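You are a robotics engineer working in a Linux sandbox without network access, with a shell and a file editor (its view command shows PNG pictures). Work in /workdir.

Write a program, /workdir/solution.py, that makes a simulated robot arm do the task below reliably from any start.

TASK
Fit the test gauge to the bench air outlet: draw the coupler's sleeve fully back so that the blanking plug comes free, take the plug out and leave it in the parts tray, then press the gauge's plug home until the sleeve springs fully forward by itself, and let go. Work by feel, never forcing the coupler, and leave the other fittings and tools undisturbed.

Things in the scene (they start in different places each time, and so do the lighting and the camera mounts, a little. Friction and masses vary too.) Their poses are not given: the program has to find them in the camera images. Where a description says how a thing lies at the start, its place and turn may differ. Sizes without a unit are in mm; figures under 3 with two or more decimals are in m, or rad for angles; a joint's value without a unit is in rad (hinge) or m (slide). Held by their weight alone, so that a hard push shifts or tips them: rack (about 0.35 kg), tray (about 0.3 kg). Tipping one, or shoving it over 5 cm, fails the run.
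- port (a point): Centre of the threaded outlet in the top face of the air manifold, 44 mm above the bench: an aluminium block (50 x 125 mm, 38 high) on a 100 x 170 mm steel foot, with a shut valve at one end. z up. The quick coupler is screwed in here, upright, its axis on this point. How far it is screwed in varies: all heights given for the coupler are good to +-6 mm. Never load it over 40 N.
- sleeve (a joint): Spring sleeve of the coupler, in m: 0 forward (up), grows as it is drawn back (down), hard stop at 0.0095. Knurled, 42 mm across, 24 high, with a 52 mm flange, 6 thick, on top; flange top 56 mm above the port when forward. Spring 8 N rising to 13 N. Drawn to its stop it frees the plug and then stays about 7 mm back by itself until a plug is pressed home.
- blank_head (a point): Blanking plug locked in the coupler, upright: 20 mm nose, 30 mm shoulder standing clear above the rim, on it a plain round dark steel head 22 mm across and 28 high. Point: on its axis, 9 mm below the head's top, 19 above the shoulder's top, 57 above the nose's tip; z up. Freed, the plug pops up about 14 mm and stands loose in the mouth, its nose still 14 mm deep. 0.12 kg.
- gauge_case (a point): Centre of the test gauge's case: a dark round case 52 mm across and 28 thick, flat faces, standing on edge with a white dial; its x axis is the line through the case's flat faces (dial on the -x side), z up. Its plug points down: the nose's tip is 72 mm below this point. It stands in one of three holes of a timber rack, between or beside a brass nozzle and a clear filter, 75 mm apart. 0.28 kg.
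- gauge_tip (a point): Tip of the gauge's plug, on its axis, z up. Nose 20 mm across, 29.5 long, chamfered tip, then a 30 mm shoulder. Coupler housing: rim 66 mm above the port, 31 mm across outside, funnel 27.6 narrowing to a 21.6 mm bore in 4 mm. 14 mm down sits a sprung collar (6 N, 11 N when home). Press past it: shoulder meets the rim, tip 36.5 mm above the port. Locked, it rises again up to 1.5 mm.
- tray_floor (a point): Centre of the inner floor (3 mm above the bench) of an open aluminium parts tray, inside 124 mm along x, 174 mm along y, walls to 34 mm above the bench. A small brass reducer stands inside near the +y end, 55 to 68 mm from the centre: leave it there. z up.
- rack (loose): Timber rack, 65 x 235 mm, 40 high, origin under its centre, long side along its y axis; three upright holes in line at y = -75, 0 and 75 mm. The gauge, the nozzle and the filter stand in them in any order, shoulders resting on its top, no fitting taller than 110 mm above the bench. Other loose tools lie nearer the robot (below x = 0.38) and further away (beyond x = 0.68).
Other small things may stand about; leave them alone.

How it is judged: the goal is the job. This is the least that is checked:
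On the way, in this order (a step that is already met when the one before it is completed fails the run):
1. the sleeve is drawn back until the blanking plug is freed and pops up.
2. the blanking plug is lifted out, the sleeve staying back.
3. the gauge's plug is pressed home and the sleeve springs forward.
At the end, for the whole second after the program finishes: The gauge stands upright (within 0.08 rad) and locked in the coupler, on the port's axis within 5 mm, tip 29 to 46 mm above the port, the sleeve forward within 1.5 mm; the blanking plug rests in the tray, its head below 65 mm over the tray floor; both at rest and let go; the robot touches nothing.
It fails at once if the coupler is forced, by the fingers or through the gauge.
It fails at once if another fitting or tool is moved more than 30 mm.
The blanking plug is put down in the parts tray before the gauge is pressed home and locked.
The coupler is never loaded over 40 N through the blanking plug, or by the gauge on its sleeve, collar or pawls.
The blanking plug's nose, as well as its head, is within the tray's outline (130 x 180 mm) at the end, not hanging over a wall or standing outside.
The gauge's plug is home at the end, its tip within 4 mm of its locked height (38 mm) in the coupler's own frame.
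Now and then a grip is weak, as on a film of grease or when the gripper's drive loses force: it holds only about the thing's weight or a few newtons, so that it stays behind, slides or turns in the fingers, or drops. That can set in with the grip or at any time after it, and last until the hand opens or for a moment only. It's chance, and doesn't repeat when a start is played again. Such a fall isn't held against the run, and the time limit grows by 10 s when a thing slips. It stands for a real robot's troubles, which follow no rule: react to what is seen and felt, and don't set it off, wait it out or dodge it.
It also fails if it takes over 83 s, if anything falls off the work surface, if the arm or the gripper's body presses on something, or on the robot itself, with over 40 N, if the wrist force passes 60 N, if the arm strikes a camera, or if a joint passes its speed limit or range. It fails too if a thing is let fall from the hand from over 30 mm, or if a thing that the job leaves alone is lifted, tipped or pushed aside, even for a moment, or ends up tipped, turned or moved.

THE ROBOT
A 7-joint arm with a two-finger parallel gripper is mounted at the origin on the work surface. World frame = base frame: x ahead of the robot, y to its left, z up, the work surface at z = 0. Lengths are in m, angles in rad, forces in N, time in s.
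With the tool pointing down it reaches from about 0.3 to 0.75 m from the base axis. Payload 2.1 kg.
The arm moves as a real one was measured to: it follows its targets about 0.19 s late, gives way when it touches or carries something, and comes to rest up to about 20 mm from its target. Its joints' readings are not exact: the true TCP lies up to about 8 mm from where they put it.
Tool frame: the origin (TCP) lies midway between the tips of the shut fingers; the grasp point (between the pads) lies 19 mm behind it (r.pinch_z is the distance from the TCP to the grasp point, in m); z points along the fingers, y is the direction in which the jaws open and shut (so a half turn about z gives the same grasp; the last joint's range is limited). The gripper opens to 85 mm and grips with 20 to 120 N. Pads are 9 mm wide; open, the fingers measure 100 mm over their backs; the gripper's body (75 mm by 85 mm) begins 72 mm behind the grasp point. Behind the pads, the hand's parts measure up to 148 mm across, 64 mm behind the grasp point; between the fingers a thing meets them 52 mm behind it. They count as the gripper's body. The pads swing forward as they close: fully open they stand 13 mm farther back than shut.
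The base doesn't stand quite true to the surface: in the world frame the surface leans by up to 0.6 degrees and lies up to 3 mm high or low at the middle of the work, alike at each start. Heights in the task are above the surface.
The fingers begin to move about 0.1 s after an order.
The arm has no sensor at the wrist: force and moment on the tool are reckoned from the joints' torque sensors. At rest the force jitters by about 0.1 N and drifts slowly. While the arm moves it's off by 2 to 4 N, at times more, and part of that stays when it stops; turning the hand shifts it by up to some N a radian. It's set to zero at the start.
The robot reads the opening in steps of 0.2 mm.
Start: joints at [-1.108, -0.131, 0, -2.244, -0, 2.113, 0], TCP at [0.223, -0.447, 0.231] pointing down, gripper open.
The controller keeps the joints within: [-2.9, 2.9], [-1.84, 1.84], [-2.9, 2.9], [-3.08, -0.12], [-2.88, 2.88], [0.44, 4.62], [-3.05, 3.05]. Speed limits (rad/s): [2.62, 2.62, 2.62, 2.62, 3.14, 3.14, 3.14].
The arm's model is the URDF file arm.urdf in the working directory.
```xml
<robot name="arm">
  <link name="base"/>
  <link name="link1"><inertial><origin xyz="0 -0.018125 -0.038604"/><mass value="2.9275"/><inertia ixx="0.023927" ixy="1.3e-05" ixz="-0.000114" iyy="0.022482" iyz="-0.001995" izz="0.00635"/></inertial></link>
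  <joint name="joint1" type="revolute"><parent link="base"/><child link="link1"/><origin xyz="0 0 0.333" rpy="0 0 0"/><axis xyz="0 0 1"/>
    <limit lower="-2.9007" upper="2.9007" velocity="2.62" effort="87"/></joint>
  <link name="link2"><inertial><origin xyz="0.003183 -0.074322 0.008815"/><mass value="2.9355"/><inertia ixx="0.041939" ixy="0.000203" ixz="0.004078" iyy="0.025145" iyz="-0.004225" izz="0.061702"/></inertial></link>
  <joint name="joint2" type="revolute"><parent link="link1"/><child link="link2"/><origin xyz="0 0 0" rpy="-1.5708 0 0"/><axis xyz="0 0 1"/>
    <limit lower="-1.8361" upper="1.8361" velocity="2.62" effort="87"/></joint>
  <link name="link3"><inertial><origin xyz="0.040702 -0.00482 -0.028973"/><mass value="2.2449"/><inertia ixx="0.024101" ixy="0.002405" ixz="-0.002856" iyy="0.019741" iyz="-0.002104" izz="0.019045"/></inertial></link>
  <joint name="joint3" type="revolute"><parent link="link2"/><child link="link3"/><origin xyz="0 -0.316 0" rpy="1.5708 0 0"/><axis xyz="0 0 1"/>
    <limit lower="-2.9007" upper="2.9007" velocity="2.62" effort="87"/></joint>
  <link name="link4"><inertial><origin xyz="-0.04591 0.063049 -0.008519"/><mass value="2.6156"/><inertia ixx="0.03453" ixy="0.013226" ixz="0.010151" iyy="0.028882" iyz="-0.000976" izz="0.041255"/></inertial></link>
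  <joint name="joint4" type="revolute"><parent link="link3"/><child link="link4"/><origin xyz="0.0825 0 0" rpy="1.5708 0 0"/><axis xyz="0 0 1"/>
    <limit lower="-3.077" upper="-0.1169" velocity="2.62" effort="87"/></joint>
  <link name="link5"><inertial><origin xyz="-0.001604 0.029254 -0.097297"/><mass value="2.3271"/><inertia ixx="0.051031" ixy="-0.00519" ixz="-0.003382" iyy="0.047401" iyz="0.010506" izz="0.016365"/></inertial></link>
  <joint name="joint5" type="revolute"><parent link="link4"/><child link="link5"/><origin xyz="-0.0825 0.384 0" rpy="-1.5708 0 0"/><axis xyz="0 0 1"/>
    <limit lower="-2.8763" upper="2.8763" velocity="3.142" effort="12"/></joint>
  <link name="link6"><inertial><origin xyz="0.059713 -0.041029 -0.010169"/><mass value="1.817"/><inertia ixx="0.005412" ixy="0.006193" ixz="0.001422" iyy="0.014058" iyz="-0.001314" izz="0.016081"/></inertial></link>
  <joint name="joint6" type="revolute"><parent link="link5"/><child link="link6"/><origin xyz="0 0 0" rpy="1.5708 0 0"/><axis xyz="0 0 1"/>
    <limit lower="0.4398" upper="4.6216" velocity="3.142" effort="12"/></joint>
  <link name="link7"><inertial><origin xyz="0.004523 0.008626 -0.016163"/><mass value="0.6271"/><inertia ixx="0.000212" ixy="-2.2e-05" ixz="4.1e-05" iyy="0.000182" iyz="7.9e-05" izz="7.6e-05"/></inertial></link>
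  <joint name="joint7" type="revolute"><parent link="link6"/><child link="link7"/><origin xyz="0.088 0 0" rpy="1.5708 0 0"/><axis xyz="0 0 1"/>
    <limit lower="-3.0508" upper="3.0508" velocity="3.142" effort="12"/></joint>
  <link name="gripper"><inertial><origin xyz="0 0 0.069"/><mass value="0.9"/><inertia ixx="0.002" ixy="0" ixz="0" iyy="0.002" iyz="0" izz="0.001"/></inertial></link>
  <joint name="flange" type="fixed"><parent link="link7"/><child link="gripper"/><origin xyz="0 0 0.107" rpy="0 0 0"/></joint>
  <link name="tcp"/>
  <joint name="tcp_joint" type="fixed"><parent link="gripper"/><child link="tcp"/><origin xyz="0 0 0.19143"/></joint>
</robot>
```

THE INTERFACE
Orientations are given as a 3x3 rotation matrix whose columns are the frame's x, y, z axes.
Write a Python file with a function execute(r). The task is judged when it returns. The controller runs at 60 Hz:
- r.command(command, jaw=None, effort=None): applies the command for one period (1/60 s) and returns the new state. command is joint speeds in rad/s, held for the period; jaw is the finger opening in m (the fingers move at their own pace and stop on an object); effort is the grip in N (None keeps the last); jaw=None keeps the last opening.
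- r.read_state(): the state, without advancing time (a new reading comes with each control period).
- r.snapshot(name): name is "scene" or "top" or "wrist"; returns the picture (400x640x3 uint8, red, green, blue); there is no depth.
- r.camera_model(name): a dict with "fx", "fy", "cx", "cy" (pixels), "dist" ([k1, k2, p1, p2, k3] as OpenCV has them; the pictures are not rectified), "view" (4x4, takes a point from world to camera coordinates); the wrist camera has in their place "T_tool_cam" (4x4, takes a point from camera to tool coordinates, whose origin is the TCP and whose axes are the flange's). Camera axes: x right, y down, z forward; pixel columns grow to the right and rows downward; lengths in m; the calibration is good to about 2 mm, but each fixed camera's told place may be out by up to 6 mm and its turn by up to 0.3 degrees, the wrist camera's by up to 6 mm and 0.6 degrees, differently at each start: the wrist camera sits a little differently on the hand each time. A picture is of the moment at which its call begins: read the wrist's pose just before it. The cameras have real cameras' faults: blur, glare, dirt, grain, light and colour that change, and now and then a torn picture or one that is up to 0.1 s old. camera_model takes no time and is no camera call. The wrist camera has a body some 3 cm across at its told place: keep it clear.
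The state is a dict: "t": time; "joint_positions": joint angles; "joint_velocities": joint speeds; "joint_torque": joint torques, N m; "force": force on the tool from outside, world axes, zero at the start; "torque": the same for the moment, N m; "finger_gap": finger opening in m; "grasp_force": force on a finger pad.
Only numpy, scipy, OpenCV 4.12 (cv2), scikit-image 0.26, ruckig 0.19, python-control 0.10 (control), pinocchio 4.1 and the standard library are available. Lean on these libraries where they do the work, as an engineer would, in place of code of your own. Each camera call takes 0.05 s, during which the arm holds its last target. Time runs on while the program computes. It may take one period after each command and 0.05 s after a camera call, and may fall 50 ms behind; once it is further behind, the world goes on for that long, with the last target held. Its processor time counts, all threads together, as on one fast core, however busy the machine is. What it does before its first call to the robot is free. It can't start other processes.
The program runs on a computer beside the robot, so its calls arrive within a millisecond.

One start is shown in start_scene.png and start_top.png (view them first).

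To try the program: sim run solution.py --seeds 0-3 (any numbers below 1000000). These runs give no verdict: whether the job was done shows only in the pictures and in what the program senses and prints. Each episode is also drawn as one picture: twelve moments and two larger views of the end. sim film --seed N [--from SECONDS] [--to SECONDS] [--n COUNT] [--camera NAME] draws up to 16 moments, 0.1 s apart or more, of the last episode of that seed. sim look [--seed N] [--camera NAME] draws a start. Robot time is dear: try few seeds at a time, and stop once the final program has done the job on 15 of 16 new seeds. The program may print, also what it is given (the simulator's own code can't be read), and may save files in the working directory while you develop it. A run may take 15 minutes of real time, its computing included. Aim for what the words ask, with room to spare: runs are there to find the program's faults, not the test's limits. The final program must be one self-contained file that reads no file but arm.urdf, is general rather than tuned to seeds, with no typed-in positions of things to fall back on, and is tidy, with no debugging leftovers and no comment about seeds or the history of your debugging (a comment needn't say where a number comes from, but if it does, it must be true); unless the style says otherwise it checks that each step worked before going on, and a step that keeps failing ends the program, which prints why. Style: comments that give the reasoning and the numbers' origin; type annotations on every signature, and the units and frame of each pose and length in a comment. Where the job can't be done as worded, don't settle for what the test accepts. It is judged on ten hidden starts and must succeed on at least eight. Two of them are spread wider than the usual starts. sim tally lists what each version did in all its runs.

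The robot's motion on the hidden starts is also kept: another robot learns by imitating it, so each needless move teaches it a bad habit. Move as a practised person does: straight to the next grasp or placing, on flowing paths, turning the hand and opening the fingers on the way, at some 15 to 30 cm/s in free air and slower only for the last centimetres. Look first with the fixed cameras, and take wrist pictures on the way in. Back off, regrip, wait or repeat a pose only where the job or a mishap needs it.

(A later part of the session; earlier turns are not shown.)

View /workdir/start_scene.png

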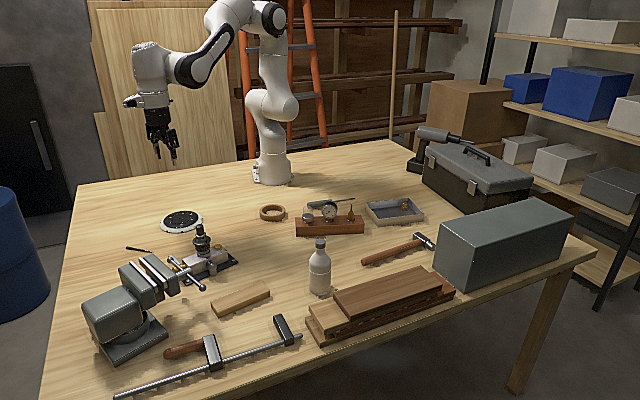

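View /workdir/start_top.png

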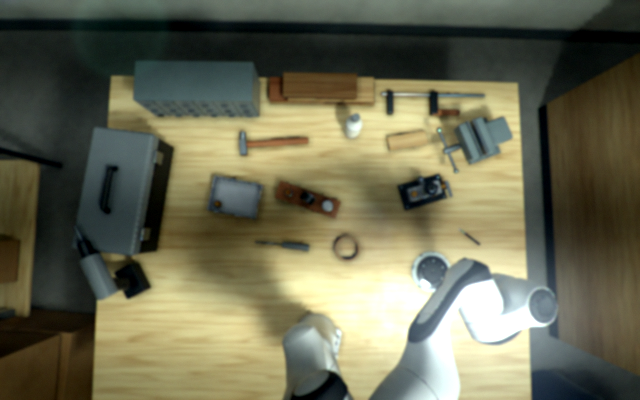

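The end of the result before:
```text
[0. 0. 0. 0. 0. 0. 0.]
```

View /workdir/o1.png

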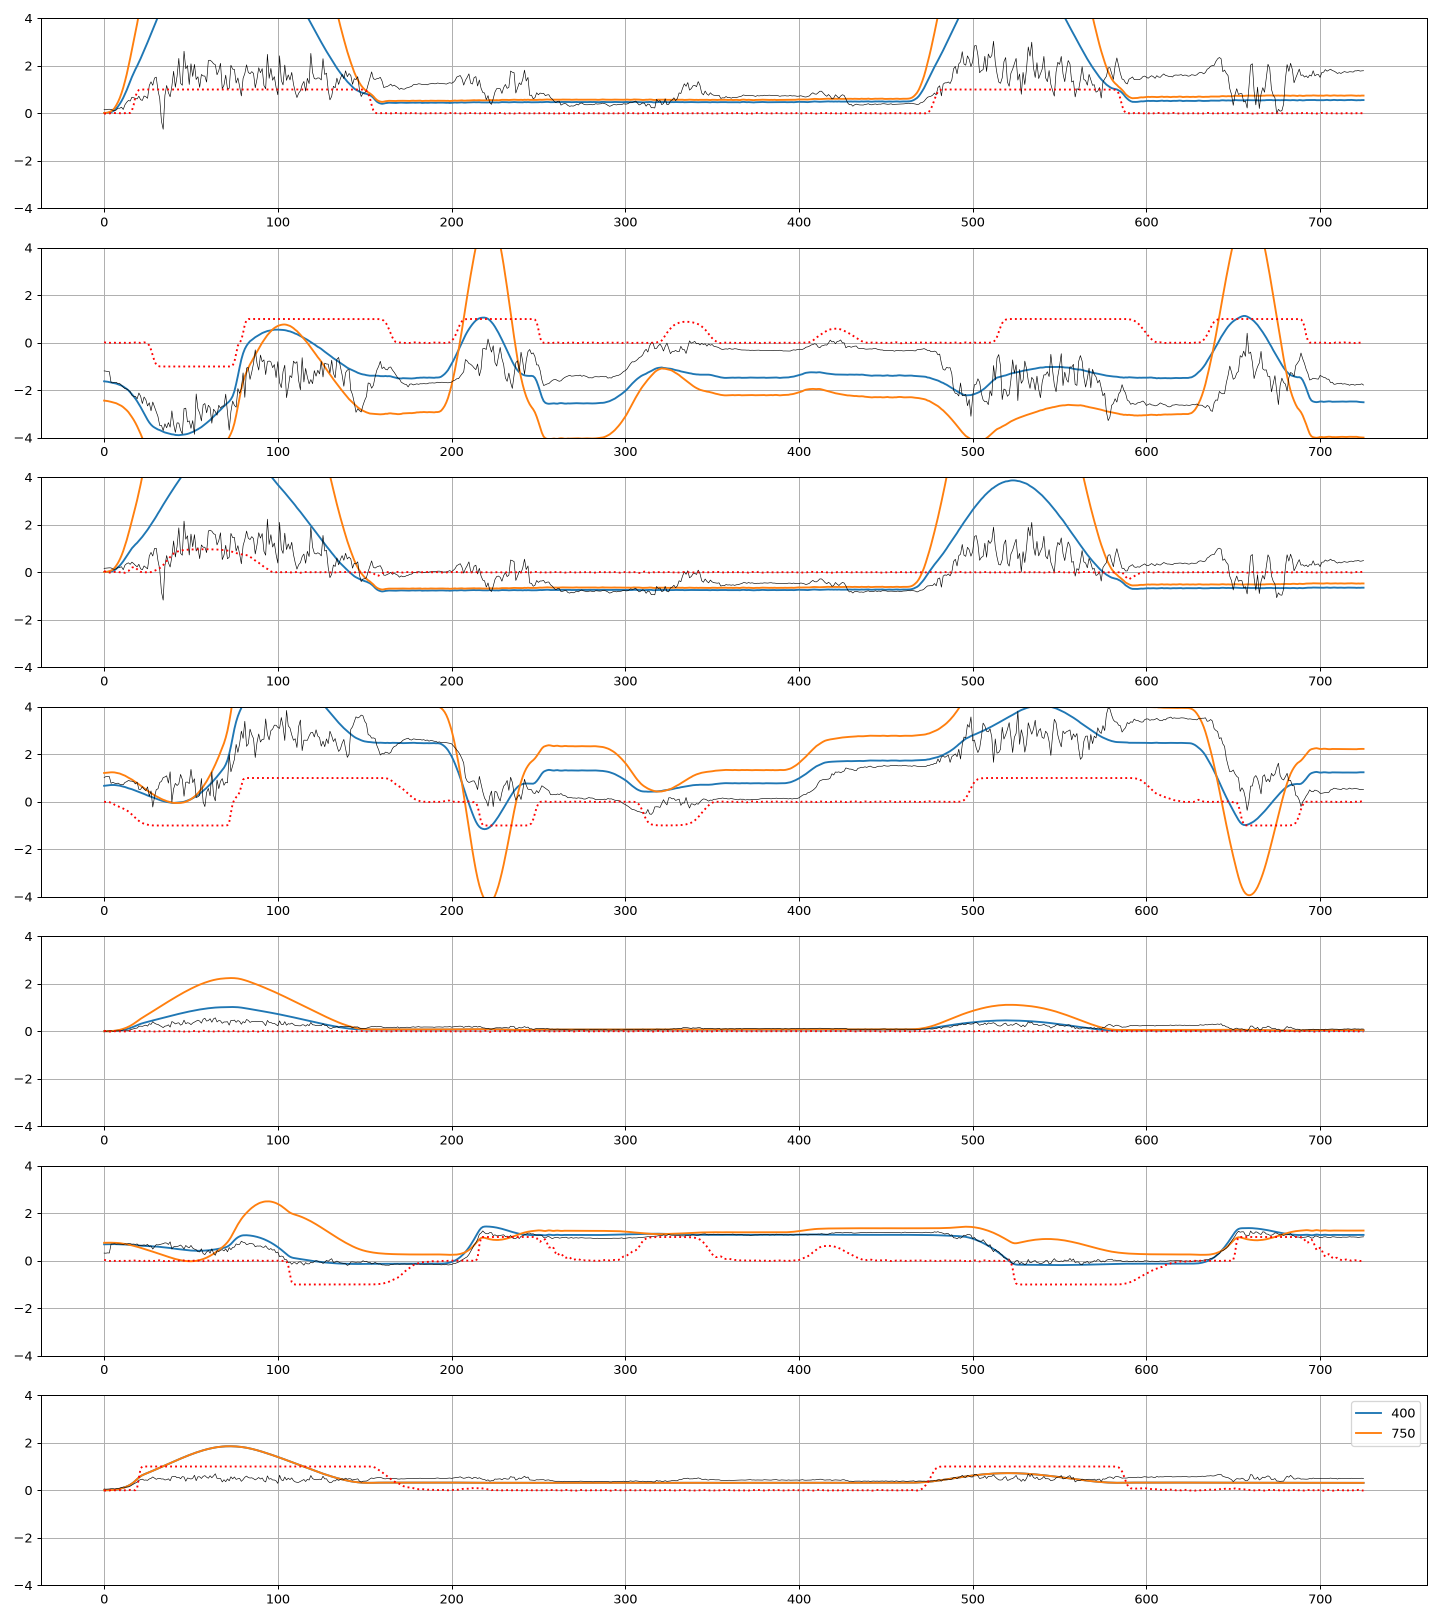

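```bash
cd /workdir; cat >> dev/id.py <<'E'
for dl in (0,1,2,3,4,5):
  res=[]
  for q,qt,v,a,J,dyn,tg,vm in L:
    Jf=np.array([pin.computeFrameJacobian(M,Dd,x,M.getFrameId('gripper'),pin.LOCAL_WORLD_ALIGNED).copy() for x in q])
    K=np.diag([40,30,50,25,35,25,10])+np.einsum('nij,i,nik->njk',Jf,[400]*3+[15]*3,Jf)
    D=np.diag([4,6,5,5,3,2,1])+np.einsum('nij,i,nik->njk',Jf,[37]*3+[2]*3,Jf)
    qd=qt[np.maximum(np.arange(len(q))-dl,0)]
    res.append((np.einsum('njk,nk->nj',K,qd-q)-np.einsum('njk,nk->nj',D,v)-dyn,v,a))
  u,v,a=[np.vstack(x) for x in zip(*res)]
  print('delay',dl)
  for j in (0,1,3,5,6):
    m=np.abs(v[:,j])>0.02; A=np.c_[np.sign(v[m,j]),v[m,j],a[m,j],np.ones(m.sum())]; c=np.linalg.lstsq(A,u[m,j],rcond=None)[0]; print(' ',j,c,np.std(A@c-u[m,j]).round(3))
print(np.std(L[0][0][-20:],0)*1e3)
E
python dev/id.py; python - <<'E'
import cv2,numpy as np,time
cv2.setNumThreads(1)
m=np.random.rand(158,310).astype('f');k=np.random.rand(25,25).astype('f')
for n,f in (('filt',lambda:cv2.filter2D(m,-1,k)),('warp',lambda:cv2.warpAffine(m,np.float32([[1,0,2.3],[0,1,1]]),(310,158),borderMode=1)),('tanh',lambda:np.tanh(m)),('blur',lambda:cv2.blur(m,(9,1))),('add',lambda:m+m)):
    t=time.time()
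    for i in range(100):f()
    print(n,(time.time()-t)*10,'ms')
E
```

```text
[0. 0. 0. 0. 0. 0. 0.]
delay 0
  0 [0.716 9.404 1.497 0.716] 0.744
  1 [ 1.471  2.693  1.084 -2.334] 0.572
  3 [1.209 3.333 0.905 1.636] 0.31
  5 [0.545 1.01  0.103 0.523] 0.078
  6 [0.154 1.224 0.164 0.154] 0.09
delay 1
  0 [0.625 7.377 1.079 0.625] 0.568
  1 [ 1.332  2.508  0.873 -2.339] 0.44
  3 [1.119 2.81  0.678 1.617] 0.236
  5 [0.56  0.903 0.09  0.513] 0.059
  6 [0.155 0.991 0.128 0.155] 0.067
delay 2
  0 [0.538 5.316 0.7   0.538] 0.395
  1 [ 1.191  2.307  0.67  -2.344] 0.312
  3 [1.027 2.269 0.46  1.602] 0.16
  5 [0.575 0.787 0.076 0.503] 0.039
  6 [0.156 0.754 0.095 0.156] 0.044
delay 3
  0 [0.454 3.225 0.36  0.454] 0.231
  1 [ 1.05   2.088  0.474 -2.351] 0.205
  3 [0.935 1.709 0.251 1.592] 0.083
  5 [0.59  0.662 0.063 0.492] 0.02
  6 [0.158 0.516 0.066 0.158] 0.021
delay 4
  0 [0.374 1.109 0.061 0.374] 0.116
  1 [ 0.909  1.851  0.288 -2.359] 0.171
  3 [0.841 1.132 0.052 1.587] 0.035
  5 [0.607 0.529 0.05  0.481] 0.005
  6 [0.16  0.276 0.04  0.16 ] 0.002
delay 5
  0 [ 0.296 -1.03  -0.198  0.296] 0.188
  1 [ 0.767  1.596  0.112 -2.369] 0.247
  3 [ 0.747  0.54  -0.136  1.586] 0.1
  5 [0.625 0.388 0.038 0.47 ] 0.022
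  6 [0.163 0.034 0.018 0.163] 0.024
[0.003 0.004 0.003 0.004 0.005 0.042 0.004]
filt 15.351500511169434 ms
warp 0.2543306350708008 ms
tanh 0.01811504364013672 ms
blur 0.09842872619628906 ms
add 0.014677047729492188 ms
```

```bash
cd /workdir; python - <<'E'
import pickle,numpy as np,cv2,glob
def z(im,x,y,w,h,k): 
    c=cv2.resize(im[y:y+h,x:x+w],None,fx=k,fy=k,interpolation=cv2.INTER_CUBIC); return np.uint8(255*(c/255)**.65)
R=[]
for s in (2,3):
    log,pics,m=pickle.load(open(f'data/e1_{s}.pkl','rb'))
    R.append(np.hstack([z(pics[i][2],280,150,140,140,4) for i in (1,2,6)]))
cv2.imwrite('o0.png',np.vstack(R)[...,::-1])
D=[pickle.load(open(f,'rb')) for f in sorted(glob.glob('data/g_*'))]
T=[z(d['wrist'][0],180,240,400,120,1.3) for d in D]
cv2.imwrite('o1.png',np.vstack([np.hstack(T[i:i+3]) for i in range(0,24,3)])[...,::-1])
print([np.round([i.mean() for i in d['top']]) for d in D[:12]])
print(D[0]['wrist_m']['T_tool_cam']-D[5]['wrist_m']['T_tool_cam'])
E
```

View /workdir/o0.png

View /workdir/o1.png

```text
[array([77., 77., 77.]), array([118., 118., 118.]), array([64., 65., 65.]), array([114., 114., 114.]), array([91., 94., 93.]), array([124., 124., 124.]), array([83., 81., 82.]), array([115., 114., 115.]), array([21., 19., 21.]), array([167., 167., 167.]), array([128., 128., 128.]), array([205., 205., 198.])]
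[[ 2.64979011e-16  1.11022302e-16  5.55111512e-17  5.44186291e-06]
 [-1.11022302e-16  4.22567797e-16 -1.95156391e-18  3.45474149e-06]
 [-9.36750677e-17 -1.11022302e-16  1.11022302e-16 -8.63842017e-07]
 [ 0.00000000e+00  0.00000000e+00  0.00000000e+00  0.00000000e+00]]
```

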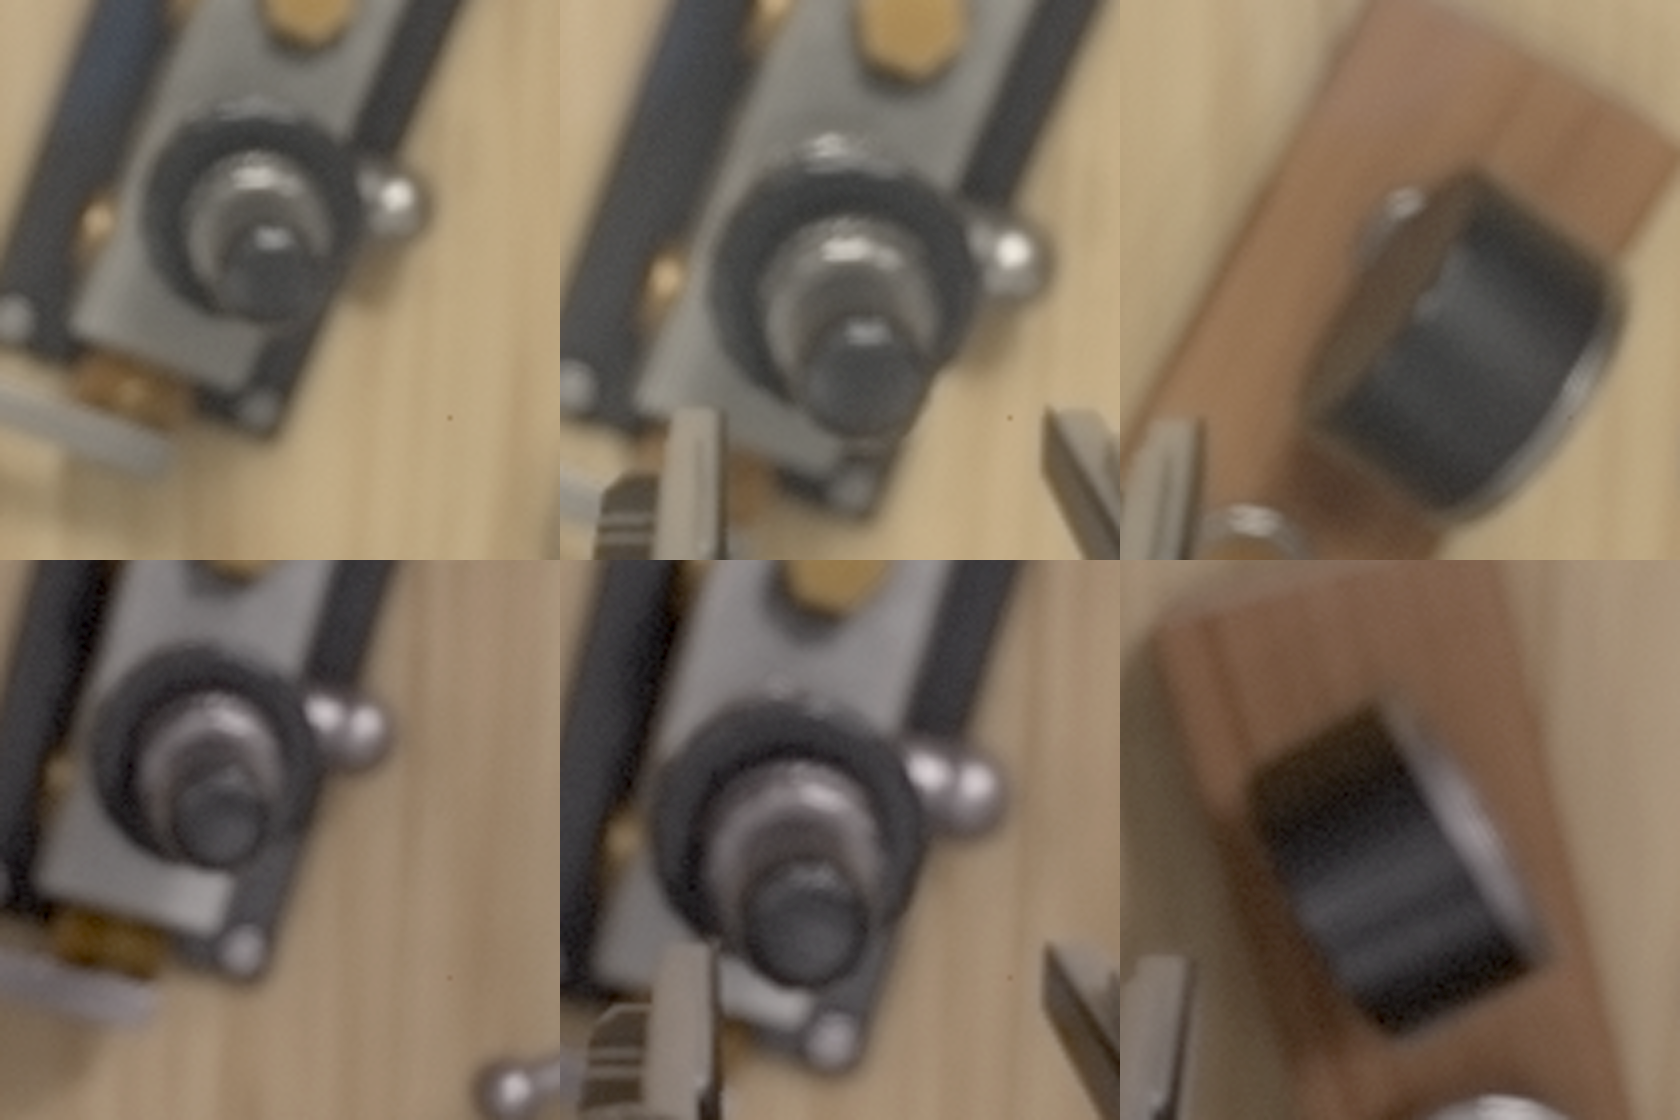

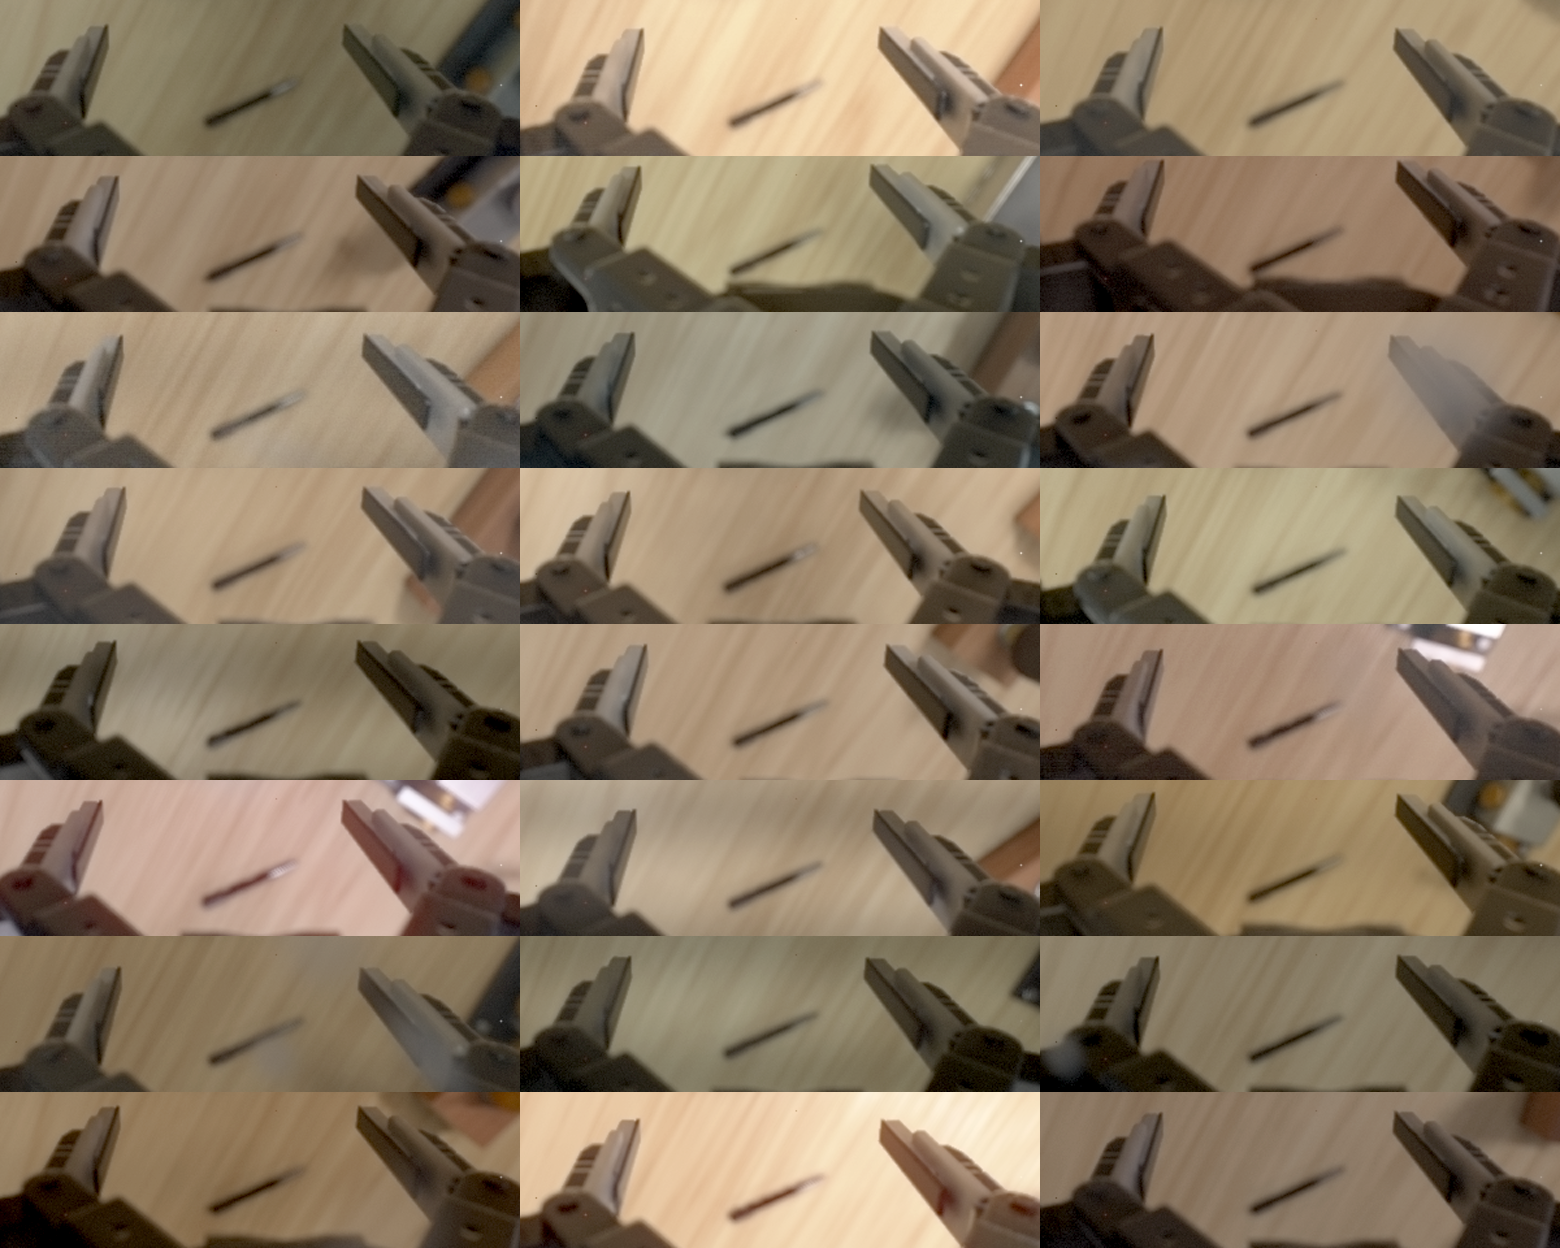

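```bash
cd /workdir; mkdir -p parts; cat > parts/a_head.py <<'E'
"""Fit the test gauge to the bench air outlet.

The fixed cameras find the manifold, the rack and the tray; the wrist camera, calibrated against the
fingertips, sharpens each grasp on the way in; every contact is made by feel.

Units are m, rad, N and s. "World" is the base frame as the joint readings give it. "Tool" has its origin at
the TCP, z along the fingers and y along the jaws. "Yaw" is the world heading of the tool's x axis.
"""
from __future__ import annotations

from collections import deque
from dataclasses import dataclass
from pathlib import Path
from typing import Any, Callable, Sequence

import cv2
import numpy as np
import pinocchio as pin
import ruckig

Array = np.ndarray
cv2.setNumThreads(1)  # all threads' time is charged, so more of them gain nothing

E
cat > parts/c_arm.py <<'E'

# ------------------------------------------------------------------------------------------------- motion

DT = 1 / 60
START_JOINTS = np.array([-1.108, -0.131, 0.0, -2.244, 0.0, 2.113, 0.0])  # rad, the controller's first target
# The arm acts as a spring and damper between its target and its joints, in joint space and at the flange,
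# with dry friction and a delay. These values reproduce logged free moves.
JOINT_STIFFNESS = np.diag([40.0, 30, 50, 25, 35, 25, 10])    # N m/rad
JOINT_DAMPING = np.diag([4.0, 7, 5, 6, 3, 2.5, 1.2])         # N m s/rad
FLANGE_STIFFNESS = np.diag([400.0] * 3 + [15.0] * 3)         # N/m, N m/rad
FLANGE_DAMPING = np.diag([37.0] * 3 + [2.0] * 3)             # N s/m, N m s/rad
JOINT_FRICTION = np.array([0.7, 0.9, 0.0, 0.85, 0.4, 0.6, 0.3])  # N m (joint 3 is never moved)
SAG = 3.5                                                    # N of weight that the controller doesn't carry
DELAY_TICKS = 4
MOVED_JOINTS = [0, 1, 3, 4, 5, 6]  # joint 3 stays at 0: the elbow is up and each pose has one solution


def hand_rotation(yaw: float, pitch: float = 0.0) -> Array:
    """Tool axes in the world: fingers down, turned by yaw, then pitched about the jaws' line (rad)."""
    return pin.rpy.rpyToMatrix(np.pi, 0.0, yaw) @ pin.rpy.rpyToMatrix(0.0, pitch, 0.0)


class Profile:
    """A jerk-limited reference for a few coordinates that arrive together; its goal may change under way."""

    def __init__(self, start: Sequence[float], acceleration: Sequence[float]) -> None:
        self.generator = ruckig.Ruckig(len(start), DT)
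        self.plan = ruckig.InputParameter(len(start))
        self.next = ruckig.OutputParameter(len(start))
        self.plan.synchronization = ruckig.Synchronization.Phase  # a straight line where that is possible
        self.plan.max_velocity = [1.0] * len(start)
        self.plan.max_acceleration = list(acceleration)
        self.plan.max_jerk = [6 * a for a in acceleration]
        self.hold(start)

    def hold(self, position: Sequence[float]) -> None:
        """Stand at `position` from now on."""
        self.plan.current_position = self.plan.target_position = list(position)
        self.plan.current_velocity = self.plan.current_acceleration = [0.0] * len(position)
        self.done = True

    def aim(self, goal: Sequence[float], speed: Sequence[float]) -> None:
        """Head for `goal`, each coordinate no faster than its `speed`."""
        self.plan.target_position, self.plan.max_velocity = list(goal), list(speed)
        self.done = False

    def advance(self) -> Array:
        """Step one period; rows are position, velocity and acceleration."""
        if not self.done:
            self.done = self.generator.update(self.plan, self.next) == ruckig.Result.Finished
            self.next.pass_to_input(self.plan)
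        return np.array([self.plan.current_position, self.plan.current_velocity, self.plan.current_acceleration])


class Arm:
    """Tracks a smooth TCP reference and applies forces, by inverting the arm's own spring.

    The level motion (x, y, yaw, pitch) and the height have separate profiles, so that a lift, a carry and a
    descent can overlap into one curve.
    """

    def __init__(self, robot: Any) -> None:
        self.robot = robot
        self.model = pin.buildModelFromUrdf(str(Path(__file__).with_name("arm.urdf"))
                                            if Path(__file__).with_name("arm.urdf").exists() else "arm.urdf")
        self.data = self.model.createData()
        self.tcp_frame, self.flange_frame = self.model.getFrameId("tcp"), self.model.getFrameId("gripper")
        self.read(robot.read_state())
        self.target, self.joints = START_JOINTS.copy(), START_JOINTS.copy()
        start = self.kinematics(START_JOINTS)
        self.level = Profile([*start[:2, 3], np.arctan2(start[1, 0], start[0, 0]), 0.0], [0.7, 0.7, 3.0, 3.0])
        self.height = Profile([start[2, 3]], [0.8])
        self.history = deque([start] * DELAY_TICKS, DELAY_TICKS)  # references the arm has yet to reach
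        self.trim = np.zeros(6)      # integral term, a world wrench
        self.stiff = np.ones(6)      # 1 where the position error is fed back, 0 where the arm gives way
        self.push = 0.0              # N, downward force asked for
        self.payload = 0.0           # N, weight in the hand
        self.error = np.zeros(6)     # reference minus reading, world (m, rad)
        self.forces = deque([self.state["force"]], 5)
        self.jaw: float | None = None
        self.effort: float | None = None

    def kinematics(self, joints: Array) -> Array:
        """The TCP's pose in the world (4x4)."""
        pin.framesForwardKinematics(self.model, self.data, joints)
        return self.data.oMf[self.tcp_frame].homogeneous.copy()

    def jacobian(self, frame: int) -> Array:
        """World-aligned Jacobian of a frame at the reference joints."""
        return pin.computeFrameJacobian(self.model, self.data, self.joints, frame, pin.LOCAL_WORLD_ALIGNED).copy()

    def read(self, state: dict[str, Any]) -> None:
        """Take in a new state; `pose` is the TCP in the world and `tcp` its position."""
        self.state = state
        self.pose = self.kinematics(np.asarray(state["joint_positions"]))
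        self.tcp = self.pose[:3, 3]
        self.gap = float(state["finger_gap"])

    @property
    def force(self) -> Array:
        """Outside force on the tool (N, world), the mean of five periods."""
        return np.mean(self.forces, axis=0)

    @property
    def goal(self) -> Array:
        """Where the level motion is heading: x, y (m, world), yaw, pitch."""
        return np.array(self.level.plan.target_position)

    @property
    def to_go(self) -> float:
        """Level distance (m) from the TCP to its goal."""
        return float(np.linalg.norm(self.goal[:2] - self.tcp[:2]))

    def go_level(self, xy: Array, yaw: float | None = None, speed: float = 0.28, pitch: float | None = None) -> None:
        """Start the TCP towards `xy` (m, world), turning on the way; angles not given are kept."""
        way = np.abs(xy - self.tcp[:2]) + 1e-6
        per_axis = speed * way.max() / np.linalg.norm(way)
        self.level.aim([*xy, self.goal[2] if yaw is None else yaw, self.goal[3] if pitch is None else pitch],
                       [per_axis, per_axis, 1.3, 1.0])

    def go_height(self, z: float, speed: float = 0.2) -> None:
        """Start the TCP towards height `z` (m, world)."""
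        self.height.aim([z], [speed])

    def tick(self) -> None:
        """Run one control period."""
        level, height = self.level.advance(), self.height.advance()
        reference = np.eye(4)
        reference[:3, :3], reference[:3, 3] = hand_rotation(*level[0, 2:]), [*level[0, :2], height[0, 0]]
        inverse = np.zeros((7, 6))
        for _ in range(2):  # Newton steps from the last period's solution
            jacobian = self.jacobian(self.tcp_frame)
            inverse[MOVED_JOINTS] = np.linalg.inv(jacobian[:, MOVED_JOINTS])
            self.joints = self.joints + inverse @ pose_error(reference, self.kinematics(self.joints))
        speed, acceleration = (
            inverse @ np.r_[level[k, :2], height[k], level[k, 3] * reference[:3, 1] + [0, 0, level[k, 2]]]
            for k in (1, 2))

        self.error = pose_error(self.history[0], self.pose)
        self.history.append(reference)
        # The error is clipped so that the integral breaks friction soon without winding up in a transient.
        error = self.stiff * self.error
        self.trim += DT * TRIM_GAIN * np.clip(error, -TRIM_BAND, TRIM_BAND)
        self.trim = np.clip(self.trim, -TRIM_LIMIT, TRIM_LIMIT)
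        wrench = self.trim + EXTRA_STIFFNESS * error
        wrench[2] += SAG + self.payload - self.push

        flange = self.jacobian(self.flange_frame)
        torque = (jacobian.T @ wrench + pin.crba(self.model, self.data, self.joints) @ acceleration
                  + (JOINT_DAMPING + flange.T @ FLANGE_DAMPING @ flange) @ speed
                  + JOINT_FRICTION * np.tanh(speed / 0.006))
        target = self.joints + np.linalg.solve(JOINT_STIFFNESS + flange.T @ FLANGE_STIFFNESS @ flange, torque)
        command = np.clip((target - self.target) / DT, -2.0, 2.0)  # rad/s, well inside the speed limits
        self.target = self.target + command * DT
        self.read(self.robot.command(command, jaw=self.jaw, effort=self.effort))
        self.forces.append(self.state["force"])

    def run(self, until: Callable[[], bool], timeout: float) -> bool:
        """Keep moving until the condition holds; False if it didn't within `timeout` s."""
        for _ in range(round(timeout / DT)):
            if until():
                return True
            self.tick()
        return until()

    def wait(self, seconds: float) -> None:
        """Keep tracking the reference for a while."""
        self.run(lambda: False, seconds)


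TRIM_GAIN = np.array([3000.0] * 3 + [80.0] * 3)       # N/(m s), N m/(rad s)
TRIM_BAND = np.array([0.002] * 3 + [0.02] * 3)        # m, rad
TRIM_LIMIT = np.array([6.0] * 3 + [1.5] * 3)          # N, N m
EXTRA_STIFFNESS = np.array([200.0] * 3 + [15.0] * 3)  # N/m, N m/rad


def pose_error(wanted: Array, actual: Array) -> Array:
    """Shift (m) and rotation vector (rad), in world axes, that take `actual` to `wanted` (both 4x4)."""
    return np.r_[wanted[:3, 3] - actual[:3, 3], pin.log3(wanted[:3, :3] @ actual[:3, :3].T)]
E
cat > dev/plant.py <<'E'
import numpy as np,pinocchio as pin,sys
from collections import deque
__file__='/workdir/x.py'
exec(open('parts/a_head.py').read().replace('from __future__ import annotations','')+open('parts/c_arm.py').read())
class P:
    def __init__(s,fs=1,sag=3.5):
        s.M=pin.buildModelFromUrdf('arm.urdf');s.D=s.M.createData();s.q=START_JOINTS.copy();s.v=np.zeros(7);s.qt=s.q.copy();s.h=deque([s.qt]*35,35);s.t=0
        s.fr=fs*np.array([.7,.9,.8,.85,.5,.6,.3]);s.f=np.zeros(7);s.sag=sag
        for _ in range(30):s.command(np.zeros(7))
    def read_state(s): return dict(t=s.t,joint_positions=s.q.copy(),force=np.zeros(3),finger_gap=0)
    def command(s,c,jaw=None,effort=None):
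        s.qt=s.qt+c/60;h=1/600
        J=pin.computeFrameJacobian(s.M,s.D,s.q,s.M.getFrameId('gripper'),pin.LOCAL_WORLD_ALIGNED)
        K=JOINT_STIFFNESS+J.T@FLANGE_STIFFNESS@J;D=np.diag([5,7.5,5,6,3,2.5,1.25])+J.T@FLANGE_DAMPING@J
        A=np.linalg.inv(pin.crba(s.M,s.D,s.q)+np.eye(7)*.05+h*D)*h
        for _ in range(10):
            s.h.append(s.qt);v=s.v+A@(K@(s.h[0]-s.q)-D@s.v-J[2]*s.sag)+A@s.f
            for it in range(3):
                for j in range(7):
                    n=min(max(s.f[j]-v[j]/A[j,j],-s.fr[j]),s.fr[j]);v=v+A[:,j]*(n-s.f[j]);s.f[j]=n
            s.v=v;s.q=s.q+h*v
        s.t+=1/60;return s.read_state()
import matplotlib; matplotlib.use('Agg'); import matplotlib.pyplot as plt
f,ax=plt.subplots(6,1,figsize=(16,14))
for k,(fs,sag) in enumerate(((1,3.5),(1.4,4.5),(.7,2.5))):
    a=Arm(P(fs,sag));L=[];t0=a.tick
    def tick(): t0();L.append(np.r_[a.error,a.tcp])
    a.tick=tick
    a.go_level(np.array([.6,0]),-1.6);a.run(lambda:a.to_go<.03,5);a.go_height(.17,.1);a.wait(.6);a.go_level(np.array([.606,.004]));a.go_height(.11,.1);a.wait(1);a.go_height(.09,.02);a.wait(1.5);a.go_height(.14);a.wait(1.2);a.go_height(.19);a.wait(.3);a.go_level(np.array([.5,.35]));a.run(lambda:a.to_go<.03,5);a.go_height(.06);a.wait(3)
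    L=np.array(L);t=np.arange(len(L))/60;ax[2*k].plot(t,L[:,:3]*1e3);ax[2*k].plot(t,L[:,8]*20,'k:');ax[2*k+1].plot(t,L[:,3:6]*1e3);ax[2*k].grid()
plt.tight_layout();plt.savefig('o1.png',dpi=80)
E
python dev/plant.py
```

View /workdir/o1.png

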